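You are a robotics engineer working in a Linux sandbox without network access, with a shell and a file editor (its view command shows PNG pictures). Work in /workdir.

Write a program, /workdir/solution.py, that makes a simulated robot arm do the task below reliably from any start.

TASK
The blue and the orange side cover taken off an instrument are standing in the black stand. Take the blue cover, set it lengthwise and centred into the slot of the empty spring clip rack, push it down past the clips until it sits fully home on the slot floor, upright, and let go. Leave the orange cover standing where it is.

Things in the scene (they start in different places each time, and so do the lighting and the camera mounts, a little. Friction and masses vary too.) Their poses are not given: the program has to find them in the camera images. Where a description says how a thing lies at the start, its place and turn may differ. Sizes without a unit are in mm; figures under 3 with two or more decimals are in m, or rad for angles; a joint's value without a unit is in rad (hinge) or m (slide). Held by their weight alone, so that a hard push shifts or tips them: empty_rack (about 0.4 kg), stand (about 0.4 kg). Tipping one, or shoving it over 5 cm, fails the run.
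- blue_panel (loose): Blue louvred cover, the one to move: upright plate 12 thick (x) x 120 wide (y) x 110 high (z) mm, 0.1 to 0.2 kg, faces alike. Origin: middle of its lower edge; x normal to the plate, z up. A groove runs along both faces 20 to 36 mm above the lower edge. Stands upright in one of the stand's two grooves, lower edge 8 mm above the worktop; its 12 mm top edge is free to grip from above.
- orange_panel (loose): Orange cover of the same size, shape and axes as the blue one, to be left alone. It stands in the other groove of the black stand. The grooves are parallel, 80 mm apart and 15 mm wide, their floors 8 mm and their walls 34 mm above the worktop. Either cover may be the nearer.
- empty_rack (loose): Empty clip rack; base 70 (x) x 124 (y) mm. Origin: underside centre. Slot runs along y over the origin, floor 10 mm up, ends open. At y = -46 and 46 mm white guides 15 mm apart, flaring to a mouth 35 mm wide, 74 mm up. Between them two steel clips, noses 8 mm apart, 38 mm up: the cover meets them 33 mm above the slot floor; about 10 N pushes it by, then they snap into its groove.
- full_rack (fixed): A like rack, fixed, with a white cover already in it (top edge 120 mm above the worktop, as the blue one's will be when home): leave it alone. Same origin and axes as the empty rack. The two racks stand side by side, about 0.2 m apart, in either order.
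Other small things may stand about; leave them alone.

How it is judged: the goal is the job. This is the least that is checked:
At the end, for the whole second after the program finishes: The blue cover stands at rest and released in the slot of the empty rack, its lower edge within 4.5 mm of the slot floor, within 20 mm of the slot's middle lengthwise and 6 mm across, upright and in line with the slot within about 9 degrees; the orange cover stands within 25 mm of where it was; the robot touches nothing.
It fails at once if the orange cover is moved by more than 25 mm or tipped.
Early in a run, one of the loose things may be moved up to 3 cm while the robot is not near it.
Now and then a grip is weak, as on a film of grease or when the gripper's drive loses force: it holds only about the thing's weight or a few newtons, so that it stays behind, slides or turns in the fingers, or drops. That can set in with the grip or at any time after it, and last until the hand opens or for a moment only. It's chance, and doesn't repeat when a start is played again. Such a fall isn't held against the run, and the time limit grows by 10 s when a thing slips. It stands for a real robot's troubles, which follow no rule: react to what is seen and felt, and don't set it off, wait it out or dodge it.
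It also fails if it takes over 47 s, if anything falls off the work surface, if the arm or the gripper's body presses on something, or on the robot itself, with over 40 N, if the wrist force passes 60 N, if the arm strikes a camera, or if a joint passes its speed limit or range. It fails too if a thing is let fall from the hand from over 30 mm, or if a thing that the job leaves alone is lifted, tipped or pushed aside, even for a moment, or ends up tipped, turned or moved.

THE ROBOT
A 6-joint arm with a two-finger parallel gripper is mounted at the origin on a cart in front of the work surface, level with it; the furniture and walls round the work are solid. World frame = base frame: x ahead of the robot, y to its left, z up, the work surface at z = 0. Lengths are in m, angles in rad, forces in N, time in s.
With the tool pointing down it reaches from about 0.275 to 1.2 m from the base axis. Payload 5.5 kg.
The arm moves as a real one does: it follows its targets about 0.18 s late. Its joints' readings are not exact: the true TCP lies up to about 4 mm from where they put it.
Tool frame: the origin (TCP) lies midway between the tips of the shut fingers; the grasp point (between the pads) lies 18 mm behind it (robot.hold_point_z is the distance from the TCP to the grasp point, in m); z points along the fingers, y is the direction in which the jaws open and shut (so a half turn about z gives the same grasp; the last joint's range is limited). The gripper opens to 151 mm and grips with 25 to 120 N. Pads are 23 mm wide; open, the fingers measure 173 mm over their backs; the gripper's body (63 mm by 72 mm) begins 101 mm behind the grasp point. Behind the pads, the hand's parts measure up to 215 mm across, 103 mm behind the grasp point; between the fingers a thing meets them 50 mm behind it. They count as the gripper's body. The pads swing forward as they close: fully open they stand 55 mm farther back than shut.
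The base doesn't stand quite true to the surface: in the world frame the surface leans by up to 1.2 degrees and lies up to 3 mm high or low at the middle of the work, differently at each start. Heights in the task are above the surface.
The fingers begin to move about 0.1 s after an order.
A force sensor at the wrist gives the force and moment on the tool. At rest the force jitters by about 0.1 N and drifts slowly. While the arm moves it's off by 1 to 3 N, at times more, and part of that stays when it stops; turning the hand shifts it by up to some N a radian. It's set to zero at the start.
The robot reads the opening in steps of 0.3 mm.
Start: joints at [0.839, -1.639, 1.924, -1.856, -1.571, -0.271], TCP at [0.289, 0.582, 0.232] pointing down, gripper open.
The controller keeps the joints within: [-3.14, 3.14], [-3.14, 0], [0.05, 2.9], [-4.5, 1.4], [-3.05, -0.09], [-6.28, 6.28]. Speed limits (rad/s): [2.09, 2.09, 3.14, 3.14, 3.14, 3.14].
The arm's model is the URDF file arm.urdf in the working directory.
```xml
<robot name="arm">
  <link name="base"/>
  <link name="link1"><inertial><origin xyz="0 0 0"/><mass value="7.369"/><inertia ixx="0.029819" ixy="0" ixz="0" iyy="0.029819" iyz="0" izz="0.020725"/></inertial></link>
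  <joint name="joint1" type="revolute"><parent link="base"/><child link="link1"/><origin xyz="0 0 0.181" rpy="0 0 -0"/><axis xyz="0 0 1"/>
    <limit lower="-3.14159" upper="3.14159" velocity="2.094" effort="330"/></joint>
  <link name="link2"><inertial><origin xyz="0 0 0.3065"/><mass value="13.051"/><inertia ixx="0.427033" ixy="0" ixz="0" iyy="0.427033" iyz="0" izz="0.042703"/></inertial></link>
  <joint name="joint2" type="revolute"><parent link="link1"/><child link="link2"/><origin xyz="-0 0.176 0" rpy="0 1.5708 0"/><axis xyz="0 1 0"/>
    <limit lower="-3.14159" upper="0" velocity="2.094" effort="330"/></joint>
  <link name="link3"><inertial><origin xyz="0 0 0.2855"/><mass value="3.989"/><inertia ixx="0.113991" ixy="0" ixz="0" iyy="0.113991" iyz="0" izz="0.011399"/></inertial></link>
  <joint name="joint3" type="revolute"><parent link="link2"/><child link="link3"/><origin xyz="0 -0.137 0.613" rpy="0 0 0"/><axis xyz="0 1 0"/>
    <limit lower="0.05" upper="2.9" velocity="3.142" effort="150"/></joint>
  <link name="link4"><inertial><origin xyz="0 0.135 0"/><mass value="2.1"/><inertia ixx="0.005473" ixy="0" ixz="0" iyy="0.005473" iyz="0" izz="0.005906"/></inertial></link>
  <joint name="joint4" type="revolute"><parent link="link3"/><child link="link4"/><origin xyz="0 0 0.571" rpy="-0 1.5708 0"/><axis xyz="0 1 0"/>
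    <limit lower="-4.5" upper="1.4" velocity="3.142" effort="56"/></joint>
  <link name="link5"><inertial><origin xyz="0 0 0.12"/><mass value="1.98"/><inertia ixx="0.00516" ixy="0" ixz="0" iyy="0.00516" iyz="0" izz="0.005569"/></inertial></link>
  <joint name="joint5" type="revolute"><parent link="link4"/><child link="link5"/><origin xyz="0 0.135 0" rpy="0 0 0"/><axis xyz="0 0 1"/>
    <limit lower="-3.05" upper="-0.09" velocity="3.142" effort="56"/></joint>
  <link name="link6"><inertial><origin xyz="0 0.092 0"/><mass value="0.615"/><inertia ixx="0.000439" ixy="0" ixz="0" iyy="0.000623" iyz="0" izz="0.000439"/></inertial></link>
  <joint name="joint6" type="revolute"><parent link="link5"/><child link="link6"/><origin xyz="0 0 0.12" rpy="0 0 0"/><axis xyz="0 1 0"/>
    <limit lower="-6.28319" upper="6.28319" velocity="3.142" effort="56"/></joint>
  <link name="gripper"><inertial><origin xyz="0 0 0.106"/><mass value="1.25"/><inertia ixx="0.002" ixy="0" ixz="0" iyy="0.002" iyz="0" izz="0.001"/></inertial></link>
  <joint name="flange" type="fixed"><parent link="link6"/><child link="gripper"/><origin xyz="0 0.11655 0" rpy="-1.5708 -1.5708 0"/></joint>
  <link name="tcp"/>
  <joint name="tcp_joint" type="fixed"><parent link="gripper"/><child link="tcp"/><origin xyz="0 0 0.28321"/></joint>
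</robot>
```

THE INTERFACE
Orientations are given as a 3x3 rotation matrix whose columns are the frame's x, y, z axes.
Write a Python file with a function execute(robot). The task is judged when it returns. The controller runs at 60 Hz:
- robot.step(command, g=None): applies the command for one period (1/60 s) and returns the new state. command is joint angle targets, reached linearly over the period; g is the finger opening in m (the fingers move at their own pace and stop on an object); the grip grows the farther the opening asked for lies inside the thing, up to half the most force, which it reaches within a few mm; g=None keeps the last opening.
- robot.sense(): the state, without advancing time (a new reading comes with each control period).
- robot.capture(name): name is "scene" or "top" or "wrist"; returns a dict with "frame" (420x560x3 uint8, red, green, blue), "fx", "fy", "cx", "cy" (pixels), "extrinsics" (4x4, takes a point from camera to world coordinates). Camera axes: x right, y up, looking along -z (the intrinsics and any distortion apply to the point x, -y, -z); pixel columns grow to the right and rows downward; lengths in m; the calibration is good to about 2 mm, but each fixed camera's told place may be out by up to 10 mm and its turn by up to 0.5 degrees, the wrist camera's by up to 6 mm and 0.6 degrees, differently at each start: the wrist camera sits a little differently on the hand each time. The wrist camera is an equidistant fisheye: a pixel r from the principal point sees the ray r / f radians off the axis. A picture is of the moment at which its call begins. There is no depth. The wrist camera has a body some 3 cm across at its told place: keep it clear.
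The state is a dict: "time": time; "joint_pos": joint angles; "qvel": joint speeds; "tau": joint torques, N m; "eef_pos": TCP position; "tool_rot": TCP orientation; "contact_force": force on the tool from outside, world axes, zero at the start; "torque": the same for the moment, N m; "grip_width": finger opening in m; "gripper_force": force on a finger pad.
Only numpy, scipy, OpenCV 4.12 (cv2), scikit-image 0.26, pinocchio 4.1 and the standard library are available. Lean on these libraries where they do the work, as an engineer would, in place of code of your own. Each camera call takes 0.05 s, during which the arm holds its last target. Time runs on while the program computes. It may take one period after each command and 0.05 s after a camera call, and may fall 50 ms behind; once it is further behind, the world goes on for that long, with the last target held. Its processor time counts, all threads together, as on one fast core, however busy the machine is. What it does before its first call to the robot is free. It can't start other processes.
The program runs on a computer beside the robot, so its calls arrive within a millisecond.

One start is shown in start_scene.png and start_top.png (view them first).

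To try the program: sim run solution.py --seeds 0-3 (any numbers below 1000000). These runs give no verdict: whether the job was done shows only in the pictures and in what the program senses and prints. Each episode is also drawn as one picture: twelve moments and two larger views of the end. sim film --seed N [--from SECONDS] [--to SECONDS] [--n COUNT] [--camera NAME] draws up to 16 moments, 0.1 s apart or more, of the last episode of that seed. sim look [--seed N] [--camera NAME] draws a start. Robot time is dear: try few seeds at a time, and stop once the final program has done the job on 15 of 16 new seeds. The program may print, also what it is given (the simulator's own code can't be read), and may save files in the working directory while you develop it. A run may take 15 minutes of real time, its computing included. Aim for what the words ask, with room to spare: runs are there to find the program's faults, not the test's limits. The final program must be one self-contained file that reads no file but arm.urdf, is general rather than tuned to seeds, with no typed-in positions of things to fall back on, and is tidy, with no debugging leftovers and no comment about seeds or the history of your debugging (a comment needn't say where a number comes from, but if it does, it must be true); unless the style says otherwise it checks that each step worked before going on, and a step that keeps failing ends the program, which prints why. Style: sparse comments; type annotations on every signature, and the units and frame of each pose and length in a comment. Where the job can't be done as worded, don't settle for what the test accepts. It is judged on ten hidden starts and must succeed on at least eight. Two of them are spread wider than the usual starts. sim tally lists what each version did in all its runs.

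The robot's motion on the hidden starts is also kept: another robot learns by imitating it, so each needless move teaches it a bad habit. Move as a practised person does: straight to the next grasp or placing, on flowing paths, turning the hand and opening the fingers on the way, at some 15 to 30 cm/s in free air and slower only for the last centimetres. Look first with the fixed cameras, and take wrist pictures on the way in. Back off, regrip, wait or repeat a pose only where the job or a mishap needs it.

View /workdir/start_scene.png

View /workdir/start_top.png

```bash
cd /workdir; ls -la; sim --help; sim run --help; sim look --help; sim film --help; nproc; python3 -V
```

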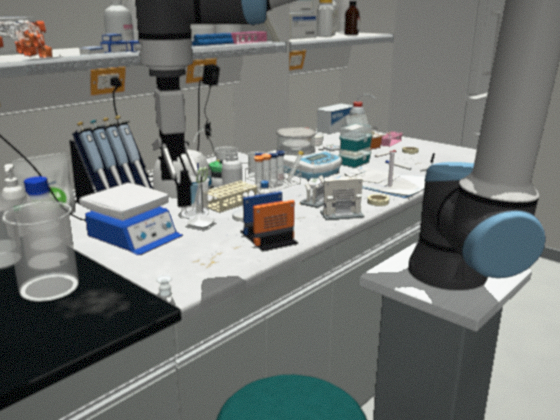

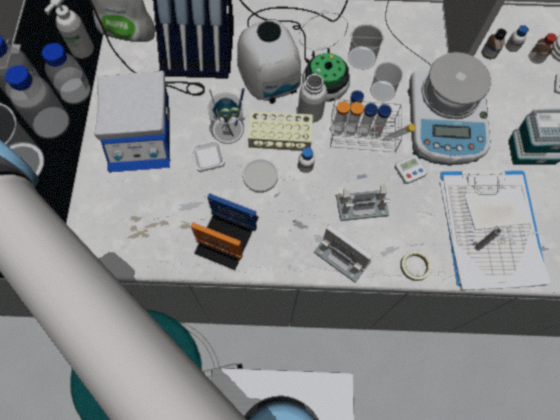

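```text
total 780
drwxr-xr-x  3 agent agent   4096 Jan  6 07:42 .
drwxr-xr-x 23 root  root    4096 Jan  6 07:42 ..
-rw-r--r--  1 agent agent   2863 Jan  1  1970 arm.urdf
drwxr-xr-x  2 agent agent   4096 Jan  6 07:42 pics
-rw-r--r--  1 agent agent 407262 Jan  1  1970 start_scene.png
-rw-r--r--  1 agent agent 370040 Jan  1  1970 start_top.png
usage: sim [-h] {run,look,film,tally} ...

positional arguments:
  {run,look,film,tally}

options:
  -h, --help            show this help message and exit
usage: sim run [-h] [--seeds SEEDS] [--film] program

positional arguments:
  program

options:
  -h, --help     show this help message and exit
  --seeds SEEDS
  --film
usage: sim look [-h] [--seed SEED] [--camera CAMERA]

options:
  -h, --help       show this help message and exit
  --seed SEED
  --camera CAMERA
usage: sim film [-h] [--seed SEED] [--from START] [--to STOP] [--n N]
                [--camera CAMERA]

options:
  -h, --help       show this help message and exit
  --seed SEED
  --from START
  --to STOP
  --n N
  --camera CAMERA
4
Python 3.13.15
```

```bash
cd /workdir; mkdir -p data dev; for s in 0 1 2 3 4 5; do time sim look --seed $s --camera top; done; sim look --seed 0 --camera wrist; ls pics; python3 -c "import cv2,pinocchio,scipy,skimage,matplotlib"
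```

```text
picture: /workdir/pics/look_1.png
picture: /workdir/pics/look_2.png
picture: /workdir/pics/look_3.png
picture: /workdir/pics/look_4.png
picture: /workdir/pics/look_5.png
picture: /workdir/pics/look_6.png
picture: /workdir/pics/look_7.png
look_1.png
look_2.png
look_3.png
look_4.png
look_5.png
look_6.png
look_7.png

real	0m7.227s
user	0m0.035s
sys	0m0.008s

real	0m3.925s
user	0m0.041s
sys	0m0.013s

real	0m3.874s
user	0m0.040s
sys	0m0.013s

real	0m2.815s
user	0m0.038s
sys	0m0.012s

real	0m4.071s
user	0m0.040s
sys	0m0.013s

real	0m3.627s
user	0m0.041s
sys	0m0.019s
Traceback (most recent call last):
  File "<string>", line 1, in <module>
    import cv2,pinocchio,scipy,skimage,matplotlib
ModuleNotFoundError: No module named 'matplotlib'
```

```bash
cd /workdir; python3 -c "
import cv2,numpy as np
I=[cv2.imread(f'pics/look_{i}.png') for i in range(1,8)]
print([i.shape for i in I])
cv2.imwrite('dev/m.png',np.vstack([np.hstack(I[0:3]),np.hstack(I[3:6])]))"
```

View /workdir/dev/m.png

View /workdir/pics/look_7.png

```text
[(420, 560, 3), (420, 560, 3), (420, 560, 3), (420, 560, 3), (420, 560, 3), (420, 560, 3), (420, 560, 3)]
```

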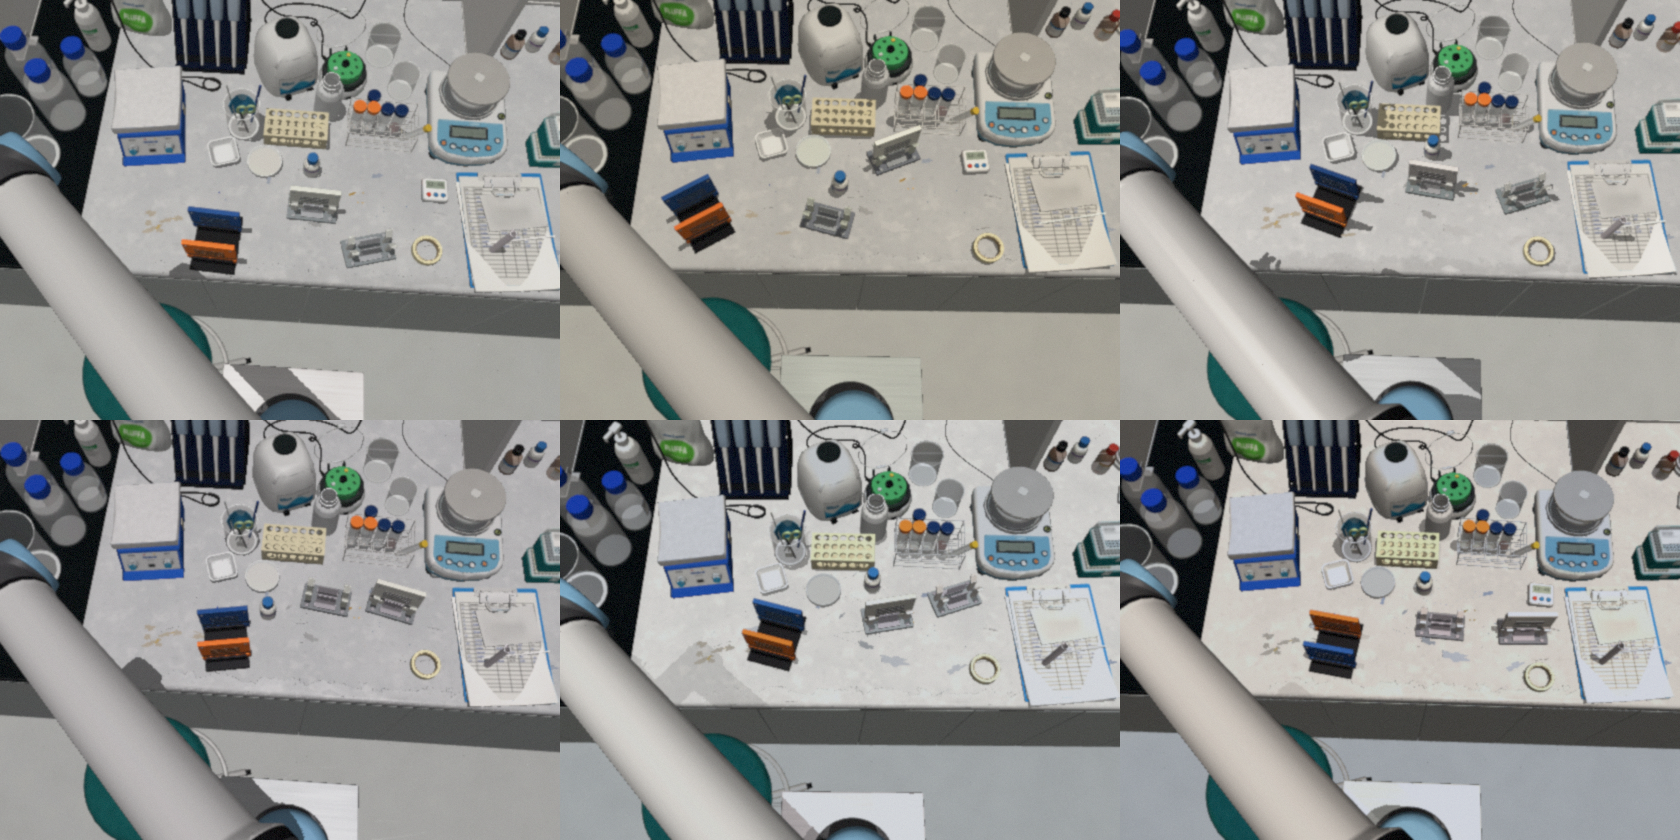

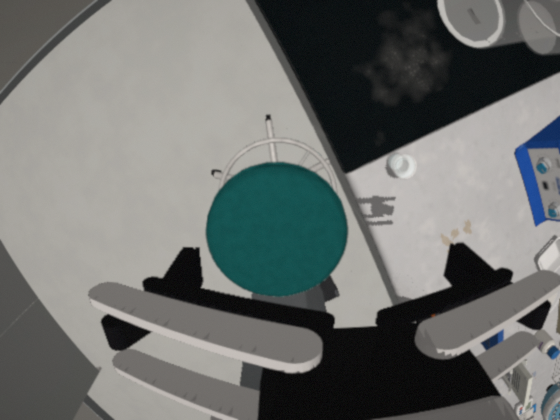

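```bash
cd /workdir; cat > dev/probe0.py <<'E'
import numpy as np, pickle, time
def execute(robot):
    s=robot.sense(); print(s); print(robot.hold_point_z, [a for a in dir(robot) if not a.startswith('_')])
    d={n:robot.capture(n) for n in('scene','top','wrist')}
    np.set_printoptions(precision=4,suppress=True)
    for n,c in d.items(): print(n,{k:v for k,v in c.items() if k!='frame'})
    T=np.eye(4);T[:3,:3]=s['tool_rot'];T[:3,3]=s['eef_pos']
    print(np.linalg.inv(T)@d['wrist']['extrinsics'])
    pickle.dump((s,d),open(f'data/start_{int(time.time()*1000)}.pkl','wb'))
E
sim run dev/probe0.py --seeds 0; ls data
```

```text
seed 0: ran (1.45 s)
  peaks (forces smoothed over 0.04 s; joint_speed as a share of its limit): {'wrist_N': 0.03, 'joint_speed': 0.0}
  printed:
    {'time': 0.0, 'joint_pos': array([ 0.83897066, -1.63871612,  1.92425598, -1.85628882, -1.57079951,
           -0.27107625]), 'qvel': array([ 1.14485069e-03, -7.85402437e-04, -2.40187246e-03, -6.25737324e-04,
           -2.01763812e-03,  2.03666896e-05]), 'tau': array([-5.98066314e-02, -4.14352253e+01, -4.71030244e+01, -4.50999204e+00,
           -2.18979505e-02,  1.80880704e-03]), 'eef_pos': array([0.28903658, 0.5821794 , 0.23198224]), 'tool_rot': array([[ 4.44619502e-01,  8.95719542e-01, -2.92863596e-05],
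           [ 8.95719541e-01, -4.44619502e-01, -3.73626160e-05],
           [-4.64877119e-05, -9.62021689e-06, -9.99999999e-01]]), 'contact_force': array([0., 0., 0.]), 'torque': array([-8.62157214e-05, -1.21308274e-03,  7.33806368e-04]), 'gripper_force': 0.0, 'grip_width': 0.15069600000000002}
    0.018 ['PlanningError', 'capture', 'hold_point_z', 'sense', 'step']
    scene {'fx': 555.1113153358684, 'fy': 555.1113153358684, 'cx': 276.3492286765237, 'cy': 209.128255223331, 'extrinsics': array([[-0.747 ,  0.2254, -0.6254, -0.5249],
           [-0.664 , -0.2988,  0.6855,  1.1637],
           [-0.0324,  0.9273,  0.3729,  0.6448],
           [ 0.    ,  0.    ,  0.    ,  1.    ]])}
    top {'fx': 531.7266706579632, 'fy': 531.7266706579632, 'cx': 271.6234250877453, 'cy': 200.6364311502462, 'extrinsics': array([[ 0.0548,  0.9284, -0.3676,  0.0598],
           [-0.9985,  0.0475, -0.029 ,  0.0326],
           [-0.0094,  0.3686,  0.9295,  1.2662],
           [ 0.    ,  0.    ,  0.    ,  1.    ]])}
    wrist {'fx': 325.19226210127806, 'fy': 325.19226210127806, 'cx': 284.95813851634426, 'cy': 210.67720070174585, 'extrinsics': array([[ 0.895 ,  0.4233,  0.1408,  0.3052],
           [-0.4461,  0.8491,  0.283 ,  0.6699],
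           [ 0.0003, -0.3161,  0.9487,  0.4561],
           [ 0.    ,  0.    ,  0.    ,  1.    ]])}
    [[-0.0017  0.9487  0.316   0.0857]
     [ 1.      0.0017  0.0003 -0.0245]
     [-0.0003  0.316  -0.9487 -0.2241]
     [ 0.      0.      0.      1.    ]]
1 run
start_1799221551669.pkl
```

```bash
cd /workdir; cat > dev/u.py <<'E'
import numpy as np, cv2, pickle, glob
np.set_printoptions(precision=4,suppress=True,linewidth=150)
def bp(c,u,v,z,fish=False):
    x=(u-c['cx'])/c['fx'];y=(v-c['cy'])/c['fy']
    if fish:
        r=np.hypot(x,y); d=np.array([x/r*np.sin(r),-y/r*np.sin(r),-np.cos(r)])
    else: d=np.array([x,-y,-1])
    E=c['extrinsics'];d=E[:3,:3]@d;return E[:3,3]+d*(z-E[2,3])/d[2]
E
python3 -c "
import sys;sys.path.insert(0,'dev')
from u import *
s,d=pickle.load(open(glob.glob('data/start*')[0],'rb'))
c=d['top']
for p in [(214,213,.118),(210,247,.118),(314,192,.12),(368,250,.02),(150,70,.1),(312,158,.05),(426,250,0),(300,278,0),(365,105,.1),(243,100,.1)]: print(p,bp(c,*p))
cv2.imwrite('dev/m.png',np.vstack([cv2.resize(c['frame'][160:290,160:460,::-1],None,fx=5,fy=5,interpolation=cv2.INTER_CUBIC),cv2.resize(d['scene']['frame'][140:270,150:450,::-1],None,fx=5,fy=5,interpolation=cv2.INTER_CUBIC)]))
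"
```

View /workdir/dev/m.png

```text
(214, 213, 0.118) [0.4765 0.1993 0.118 ]
(210, 247, 0.118) [0.3948 0.2006 0.118 ]
(314, 192, 0.12) [ 0.5398 -0.0292  0.12  ]
(368, 250, 0.02) [ 0.4359 -0.1693  0.02  ]
(150, 70, 0.1) [0.8725 0.4075 0.1   ]
(312, 158, 0.05) [ 0.6623 -0.0255  0.05  ]
(426, 250, 0) [ 0.4493 -0.315   0.    ]
(300, 278, 0) [ 0.3629 -0.0076  0.    ]
(365, 105, 0.1) [ 0.7936 -0.1533  0.1   ]
(243, 100, 0.1) [0.7932 0.157  0.1   ]
```

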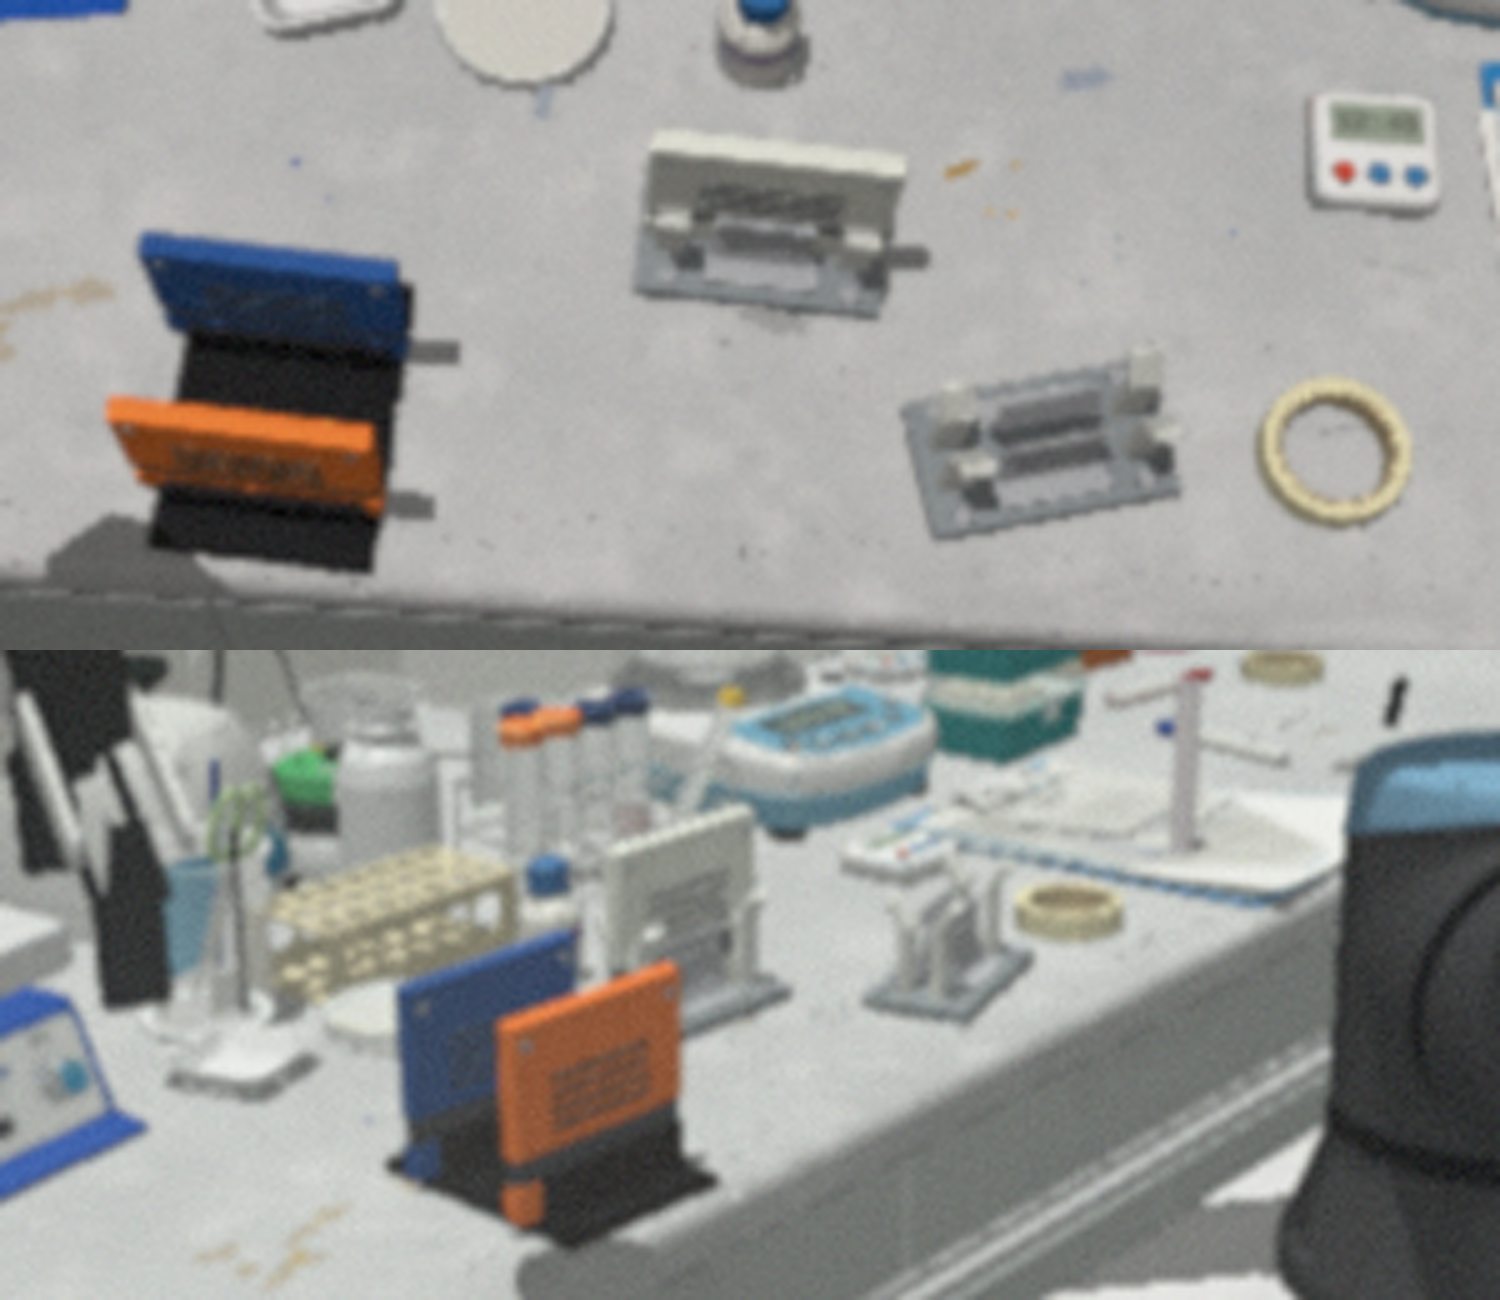

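```bash
cd /workdir; cat > dev/probe1.py <<'E'
import numpy as np, pickle, pinocchio as pin
from scipy.spatial.transform import Rotation as Ro, Slerp
M=pin.buildModelFromUrdf('arm.urdf');D=M.createData();F=M.getFrameId('tcp')
def ik(p,R,q):
    q=q.copy()
    for _ in range(8):
        pin.framesForwardKinematics(M,D,q);T=D.oMf[F]
        e=np.r_[p-T.translation,pin.log3(R@T.rotation.T)]
        q+=np.linalg.solve(pin.computeFrameJacobian(M,D,q,F,pin.LOCAL_WORLD_ALIGNED),e)
    return q
def down(a): return np.array([[np.cos(a),np.sin(a),0],[np.sin(a),-np.cos(a),0],[0,0,-1.]])
def execute(robot):
    s=robot.sense();st=dict(q=s['joint_pos'],p=s['eef_pos'],R=s['tool_rot']);log=[];shots=[]
    def shot(tag,n='wrist'): shots.append((tag,robot.sense(),robot.capture(n)))
    def go(p,R,T,g=None,mid=False,wait=25):
        p=np.array(p);sl=Slerp([0,1],Ro.from_matrix([st['R'],R]));n=int(T*60)
        for i in range(1,n+1+wait):
            u=min(i/n,1);u=u**3*(10-15*u+6*u*u)
            st['q']=ik(st['p']+(p-st['p'])*u,sl(u).as_matrix(),st['q']);log.append((st['q'],g,robot.step(st['q'],g)))
            if mid and i==n*2//3: shot('mid')
        st['p'],st['R']=p,R
    shot('top','top');shot('scene','scene');shot('start')
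    a=np.radians(81)
    go([.4765,.199,.23],down(a),2,.045,True);shot('b23')
    go([.4765,.199,.16],down(a),.7,.045);shot('b16');shot('top','top');shot('scene','scene')
    go([.4765,.199,.19],down(a),.5,.012);shot('b19')
    a=np.radians(100)
    go([.45,-.03,.22],down(a),1.3,.012);shot('r0')
    go([.436,-.169,.22],down(a),1,0.0);shot('r1');shot('top','top');shot('scene','scene')
    go([.436,-.169,.13],down(a),.7,.045);shot('r2')
    go([.436,-.24,.12],down(a),.7,.15);shot('r3')
    go([.436,-.169,.13],down(a-np.pi/2),1.5,.15);shot('r4')
    go([.5,-.169,.15],down(a-np.pi/2),.7,.15);shot('r5')
    go([.40,-.169,.15],down(a+np.pi/2),2.5,.1);shot('r6')
    pickle.dump((shots,log),open('data/p1.pkl','wb'))
E
sim run dev/probe1.py --seeds 0; python3 -c "
import sys;sys.path.insert(0,'dev')
from u import *
sh,log=pickle.load(open('data/p1.pkl','rb'))
I=[c['frame'][...,::-1] for t,s,c in sh if t not in('start',)][2:]
print([t for t,s,c in sh])
I+= [I[0]*0]*(-len(I)%3)
cv2.imwrite('dev/m.png',np.vstack([np.hstack(I[i:i+3]) for i in range(0,len(I),3)]))
"
```

View /workdir/dev/m.png

```text
seed 0: ran (17.97 s)
  peaks (forces smoothed over 0.04 s; joint_speed as a share of its limit): {'wrist_N': 2.5, 'joint_speed': 0.77}
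seed 0 drawn, picture: /workdir/pics/film_2_0.png
1 run
['top', 'scene', 'start', 'mid', 'b23', 'b16', 'top', 'scene', 'b19', 'r0', 'r1', 'top', 'scene', 'r2', 'r3', 'r4', 'r5', 'r6']
```

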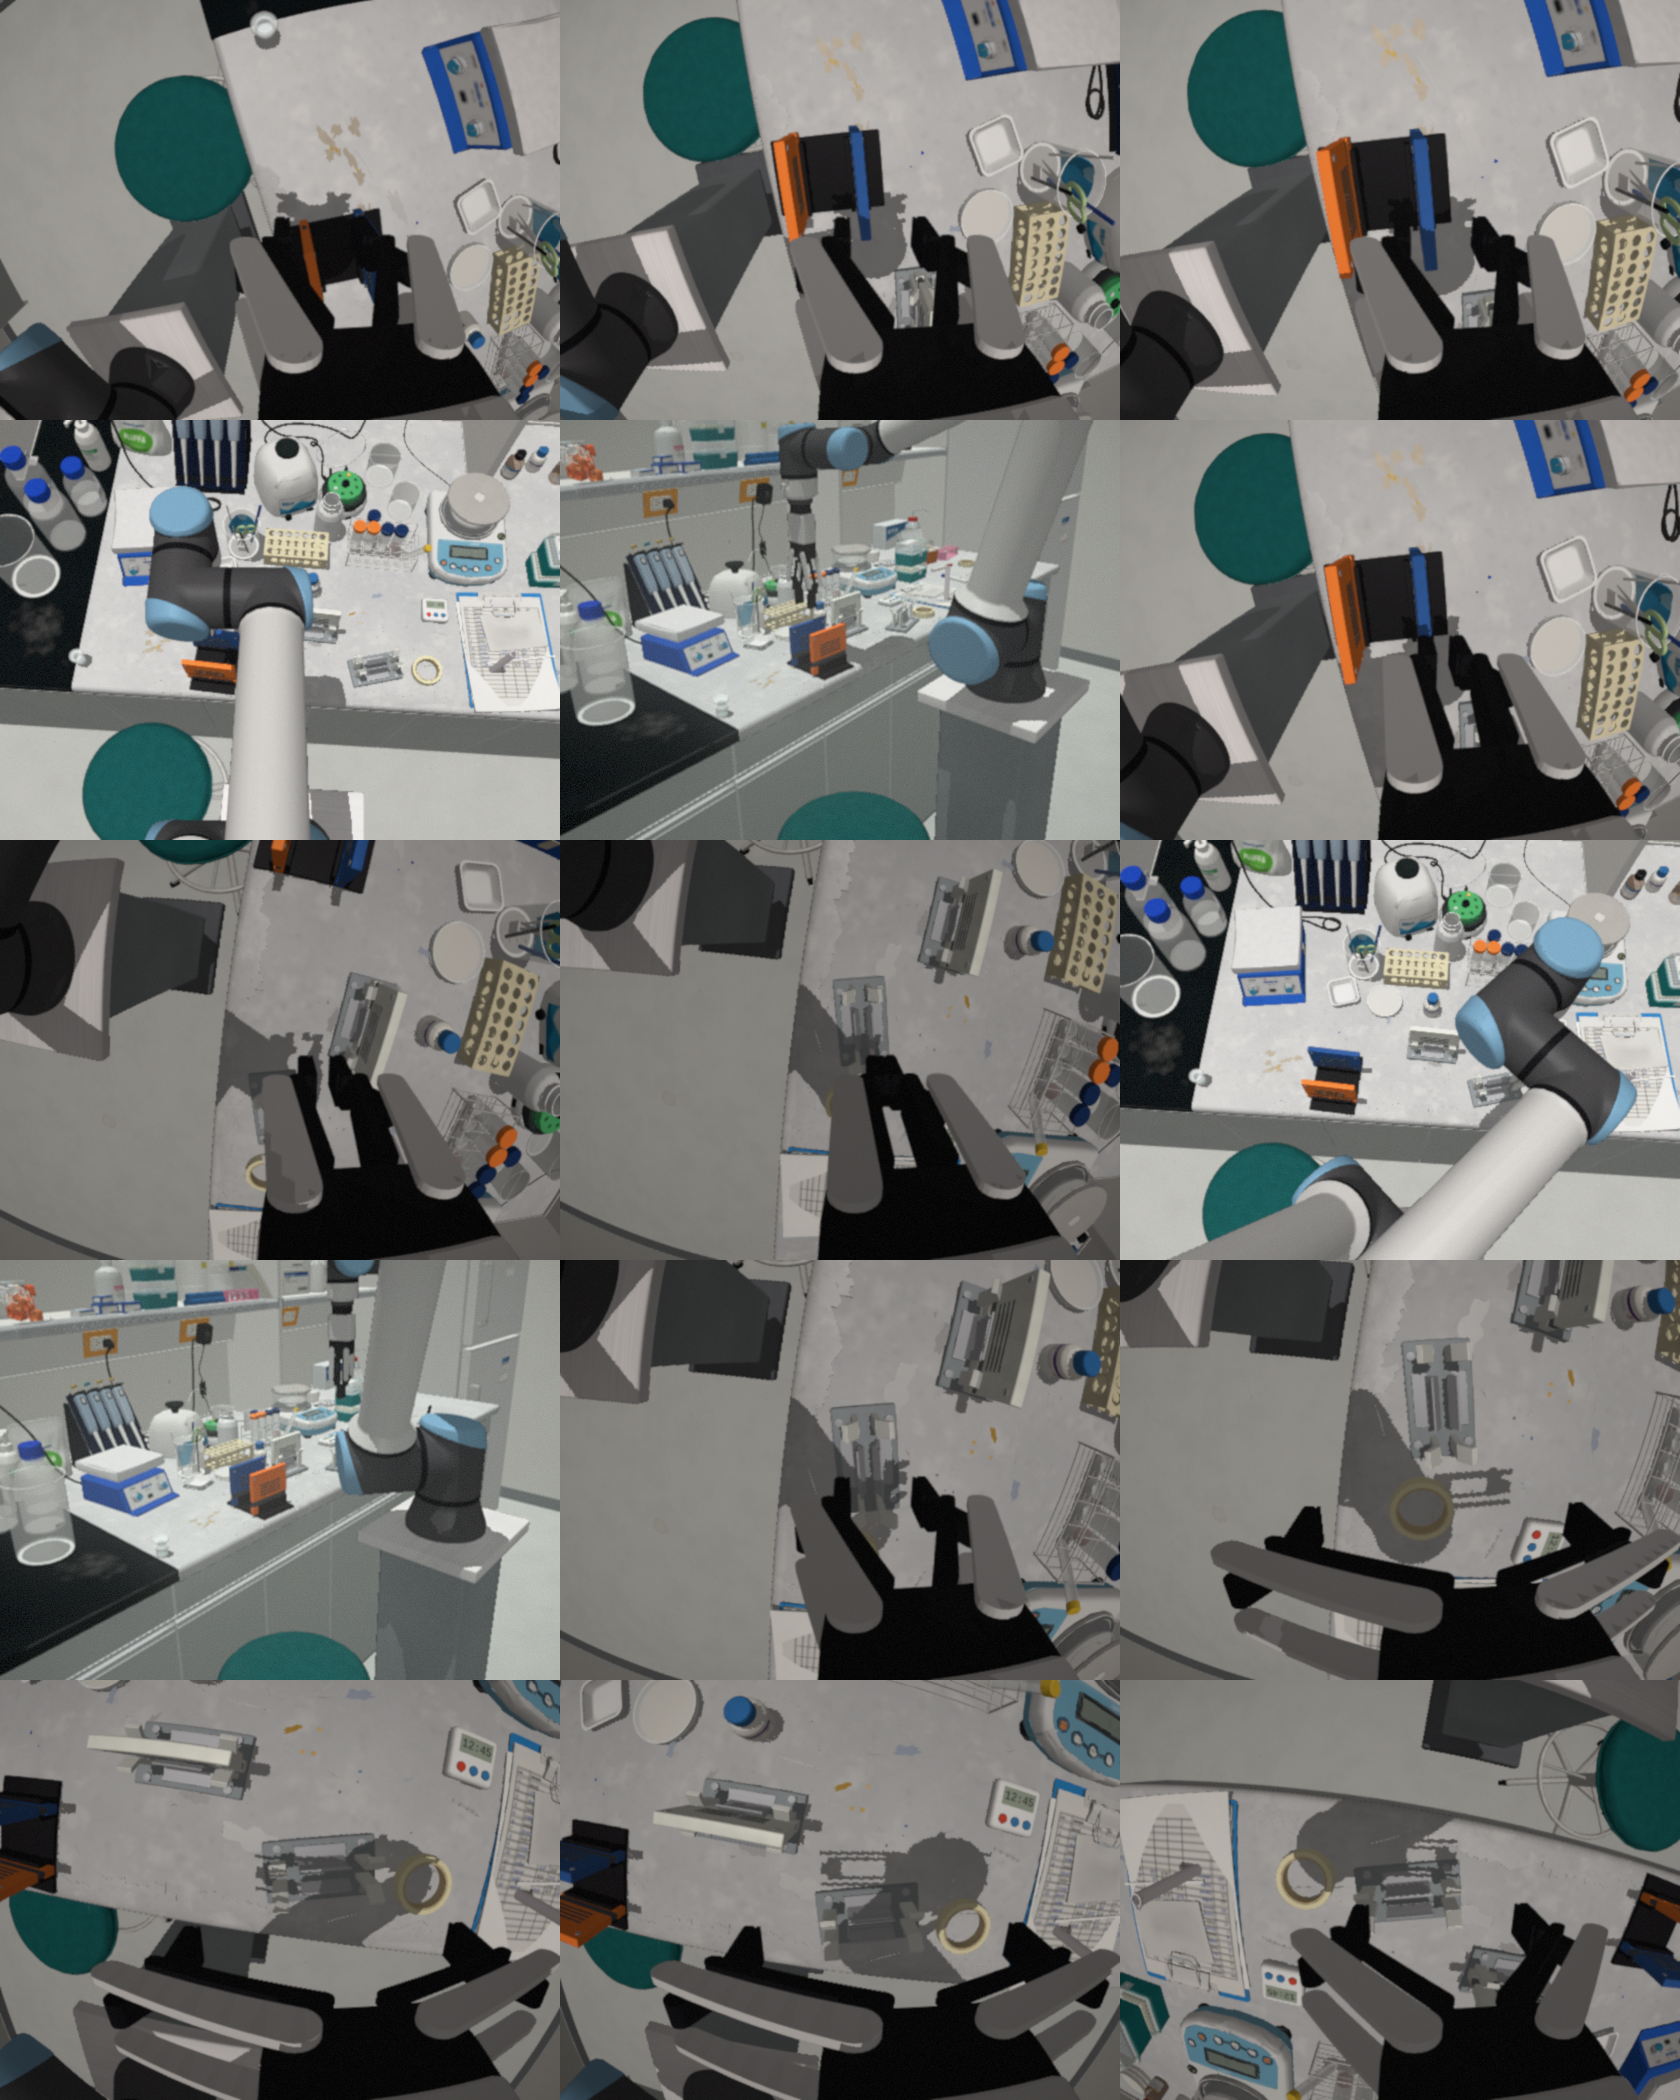

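```bash
cd /workdir; python3 -c "
import sys;sys.path.insert(0,'dev')
from u import *
sh,log=pickle.load(open('data/p1.pkl','rb'))
S={t:c for t,s,c in sh}
def cr(t,u,v,r=80):
    f=S[t]['frame'][...,::-1]; f=cv2.copyMakeBorder(f,100,100,100,100,0)[v-r+100:v+r+100,u-r+100:u+r+100]
    return cv2.resize(np.clip((f.astype(float)-30)*1.7,0,255).astype('u1'),(640,640),interpolation=cv2.INTER_CUBIC)
cv2.imwrite('dev/m.png',np.vstack([np.hstack([cr('r3',320,140),cr('r2',305,205),cr('r2',430,80)]),np.hstack([cr('r4',185,85),cr('r6',295,210),cr('r1',300,185)])]))
print(np.array([[l[2]['time'],*l[2]['contact_force'],*l[2]['torque'],l[2]['grip_width'],l[2]['gripper_force'],*(l[2]['eef_pos'])] for l in log[:420:8]]))
"
```

View /workdir/dev/m.png

```text
[[ 0.1667  0.0855  0.0296 -0.0017  0.0088 -0.0026 -0.0029  0.1507  0.      0.289   0.5822  0.2321]
 [ 0.3    -0.1635  0.0227  0.0164  0.0015 -0.0031  0.0067  0.1463  0.      0.2891  0.5821  0.232 ]
 [ 0.4333 -0.3993  0.2719  0.0142  0.0881  0.024   0.0091  0.1294  0.      0.2898  0.5808  0.232 ]
 [ 0.5667 -0.5065  1.3877 -1.0572  0.156   0.0718 -0.0026  0.1065  0.      0.2927  0.5748  0.232 ]
 [ 0.7    -1.3865  1.081  -0.3743  0.1767  0.0881  0.0026  0.0805  0.      0.2994  0.5612  0.2319]
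 [ 0.8333 -1.8873  0.6442  0.1082  0.1787  0.0855 -0.0096  0.0592  0.      0.3107  0.5386  0.2318]
 [ 0.9667 -1.8124  0.29   -1.0053  0.1382  0.073   0.0012  0.045   0.      0.3266  0.5069  0.2317]
 [ 1.1    -0.5869  0.7049 -0.4564  0.0975  0.0511  0.0135  0.045   0.      0.3462  0.4677  0.2316]
 [ 1.2333 -0.6214  0.8548 -0.3299  0.0365  0.0429  0.004   0.045   0.      0.3682  0.4232  0.2315]
 [ 1.3667 -0.7794  2.0727 -1.0406 -0.0185 -0.0081  0.0034  0.045   0.      0.3913  0.3766  0.2312]
 [ 1.55    0.4215 -1.4948  0.1399 -0.4449 -0.2291 -0.0202  0.045   0.      0.4214  0.3149  0.2308]
 [ 1.6833 -1.4043  0.2132 -0.3567  0.0192  0.0785  0.003   0.045   0.      0.4364  0.2828  0.2305]
 [ 1.8167 -0.8546 -0.0796 -0.8563 -0.1009 -0.0311 -0.0017  0.045   0.      0.4509  0.2529  0.2303]
 [ 1.95    0.4771 -0.528  -0.5913 -0.1403 -0.0334  0.005   0.045   0.      0.4629  0.2279  0.2302]
 [ 2.0833 -0.9549 -0.8504 -0.1669 -0.1437 -0.029   0.0193  0.045   0.      0.4707  0.2113  0.2301]
 [ 2.2167 -1.5503 -0.5949 -0.1277 -0.1044  0.0111  0.0165  0.045   0.      0.4747  0.2028  0.23  ]
 [ 2.35   -1.0604 -0.1083 -0.3459 -0.0315  0.0278 -0.0061  0.045   0.      0.4761  0.1999  0.23  ]
 [ 2.4833 -1.2945  0.0525 -0.4023  0.0088  0.0469  0.0089  0.045   0.      0.4764  0.1992  0.23  ]
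 [ 2.6167 -1.0921  0.1933 -0.4183  0.0042  0.0424  0.0047  0.045   0.      0.4765  0.199   0.23  ]
 [ 2.8    -0.9646  0.1094 -0.2241  0.0104  0.0247  0.0021  0.045   0.      0.4765  0.199   0.2299]
 [ 2.9333 -0.7725  0.4869  0.9516  0.0242  0.0449  0.007   0.045   0.      0.4767  0.199   0.2267]
 [ 3.0667 -0.9195  0.5266  1.0142 -0.0024  0.0258  0.0024  0.045   0.      0.4769  0.199   0.2138]
 [ 3.2    -1.469  -0.3279 -0.3507 -0.0012  0.0518  0.0137  0.045   0.      0.4769  0.199   0.1931]
 [ 3.3333 -0.8812 -0.1738 -1.5908  0.0058  0.0363  0.0214  0.045   0.      0.4765  0.199   0.1736]
 [ 3.4667 -1.5433  0.4592 -0.7681 -0.0037  0.0549 -0.0005  0.045   0.      0.4763  0.199   0.1636]
 [ 3.6    -1.4838  0.3505 -0.6052  0.0248  0.0353  0.0023  0.045   0.      0.4764  0.199   0.1608]
 [ 3.7333 -1.2043  0.2404 -0.4625  0.0066  0.0563  0.0021  0.045   0.      0.4765  0.199   0.1602]
 [ 4.0167 -1.4072  0.2446 -0.3647  0.013   0.045   0.0141  0.045   0.      0.4765  0.199   0.16  ]
 [ 4.15   -1.1124  0.1474 -1.0928  0.004   0.0377 -0.0014  0.0281  0.      0.4764  0.199   0.1613]
 [ 4.2833 -1.1065  0.1554 -0.8655  0.0006  0.0424  0.007   0.012   0.      0.4763  0.199   0.1689]
 [ 4.4167 -1.6629  0.5317  0.4026  0.0208  0.0267 -0.0184  0.012   0.      0.4766  0.199   0.1806]
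 [ 4.55   -0.8136  0.516   0.3086  0.0126  0.0487 -0.0111  0.012   0.      0.4767  0.199   0.1875]
 [ 4.6833 -1.5285 -0.1109  0.1816  0.0041  0.0619  0.0082  0.012   0.      0.4766  0.199   0.1895]
 [ 4.8167 -1.2521  0.1644 -0.2452  0.0066  0.0417 -0.0131  0.012   0.      0.4765  0.199   0.1899]
 [ 5.     -1.3141  0.2391 -0.2121  0.0139  0.0478 -0.0019  0.012   0.      0.4765  0.199   0.19  ]
 [ 5.1333 -1.6312  0.5734 -0.6781  0.1114  0.0159  0.0103  0.012   0.      0.4763  0.1979  0.1901]
 [ 5.2667 -0.5006  0.5476 -0.2354  0.2187  0.0142 -0.0183  0.012   0.      0.4755  0.1905  0.1911]
 [ 5.4    -1.7797  2.082  -1.4978  0.228   0.0335  0.014   0.012   0.      0.4735  0.1719  0.1935]
 [ 5.5333 -0.9964  0.837   0.4257  0.1734  0.0425  0.0145  0.012   0.      0.4704  0.1415  0.1976]
 [ 5.6667 -0.2959  0.5964  0.788   0.0472  0.0436  0.0143  0.012   0.      0.4663  0.1024  0.2027]
 [ 5.8    -1.1829 -0.6681  0.342  -0.0563  0.0563 -0.0089  0.012   0.      0.4616  0.0606  0.2082]
 [ 5.9333 -0.7731 -0.5942  1.0788 -0.1649  0.096   0.013   0.012   0.      0.4571  0.0228  0.2132]
 [ 6.0667 -2.1588 -0.6386  0.5064 -0.2246  0.0878  0.0095  0.012   0.      0.4535 -0.0056  0.2168]
 [ 6.2    -2.2297 -1.3749  0.3421 -0.1951  0.1049  0.007   0.012   0.      0.4513 -0.0218  0.219 ]
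 [ 6.3333 -2.4057 -0.5649  0.2204 -0.0679  0.0795 -0.0178  0.012   0.      0.4504 -0.0279  0.2198]
 [ 6.4667 -2.3557 -0.1978  0.0785 -0.025   0.0944 -0.0032  0.012   0.      0.4501 -0.0295  0.22  ]
 [ 6.6    -2.18   -0.163   0.0414 -0.0101  0.0827  0.0033  0.012   0.      0.45   -0.0299  0.22  ]
 [ 6.7833 -2.2752  0.1942  0.0164  0.0259  0.0823 -0.0015  0.0104  0.      0.45   -0.03    0.22  ]
 [ 6.9167 -2.6242  0.9771  0.4234  0.1601  0.0739  0.0116  0.      0.      0.4498 -0.032   0.22  ]
 [ 7.05   -2.1086  0.702   0.4713  0.2321  0.0617  0.0177  0.      0.      0.4488 -0.0421  0.22  ]
 [ 7.1833 -2.386   1.4096  0.4079  0.1795  0.0633 -0.0025  0.      0.      0.4469 -0.0637  0.22  ]
 [ 7.3167 -1.6684  0.5296  0.1119  0.0178  0.0814 -0.0039  0.      0.      0.4441 -0.0938  0.22  ]
 [ 7.45   -2.5384  0.1232 -0.173  -0.1492  0.0884  0.0161 -0.      0.      0.441  -0.1252  0.22  ]]
```

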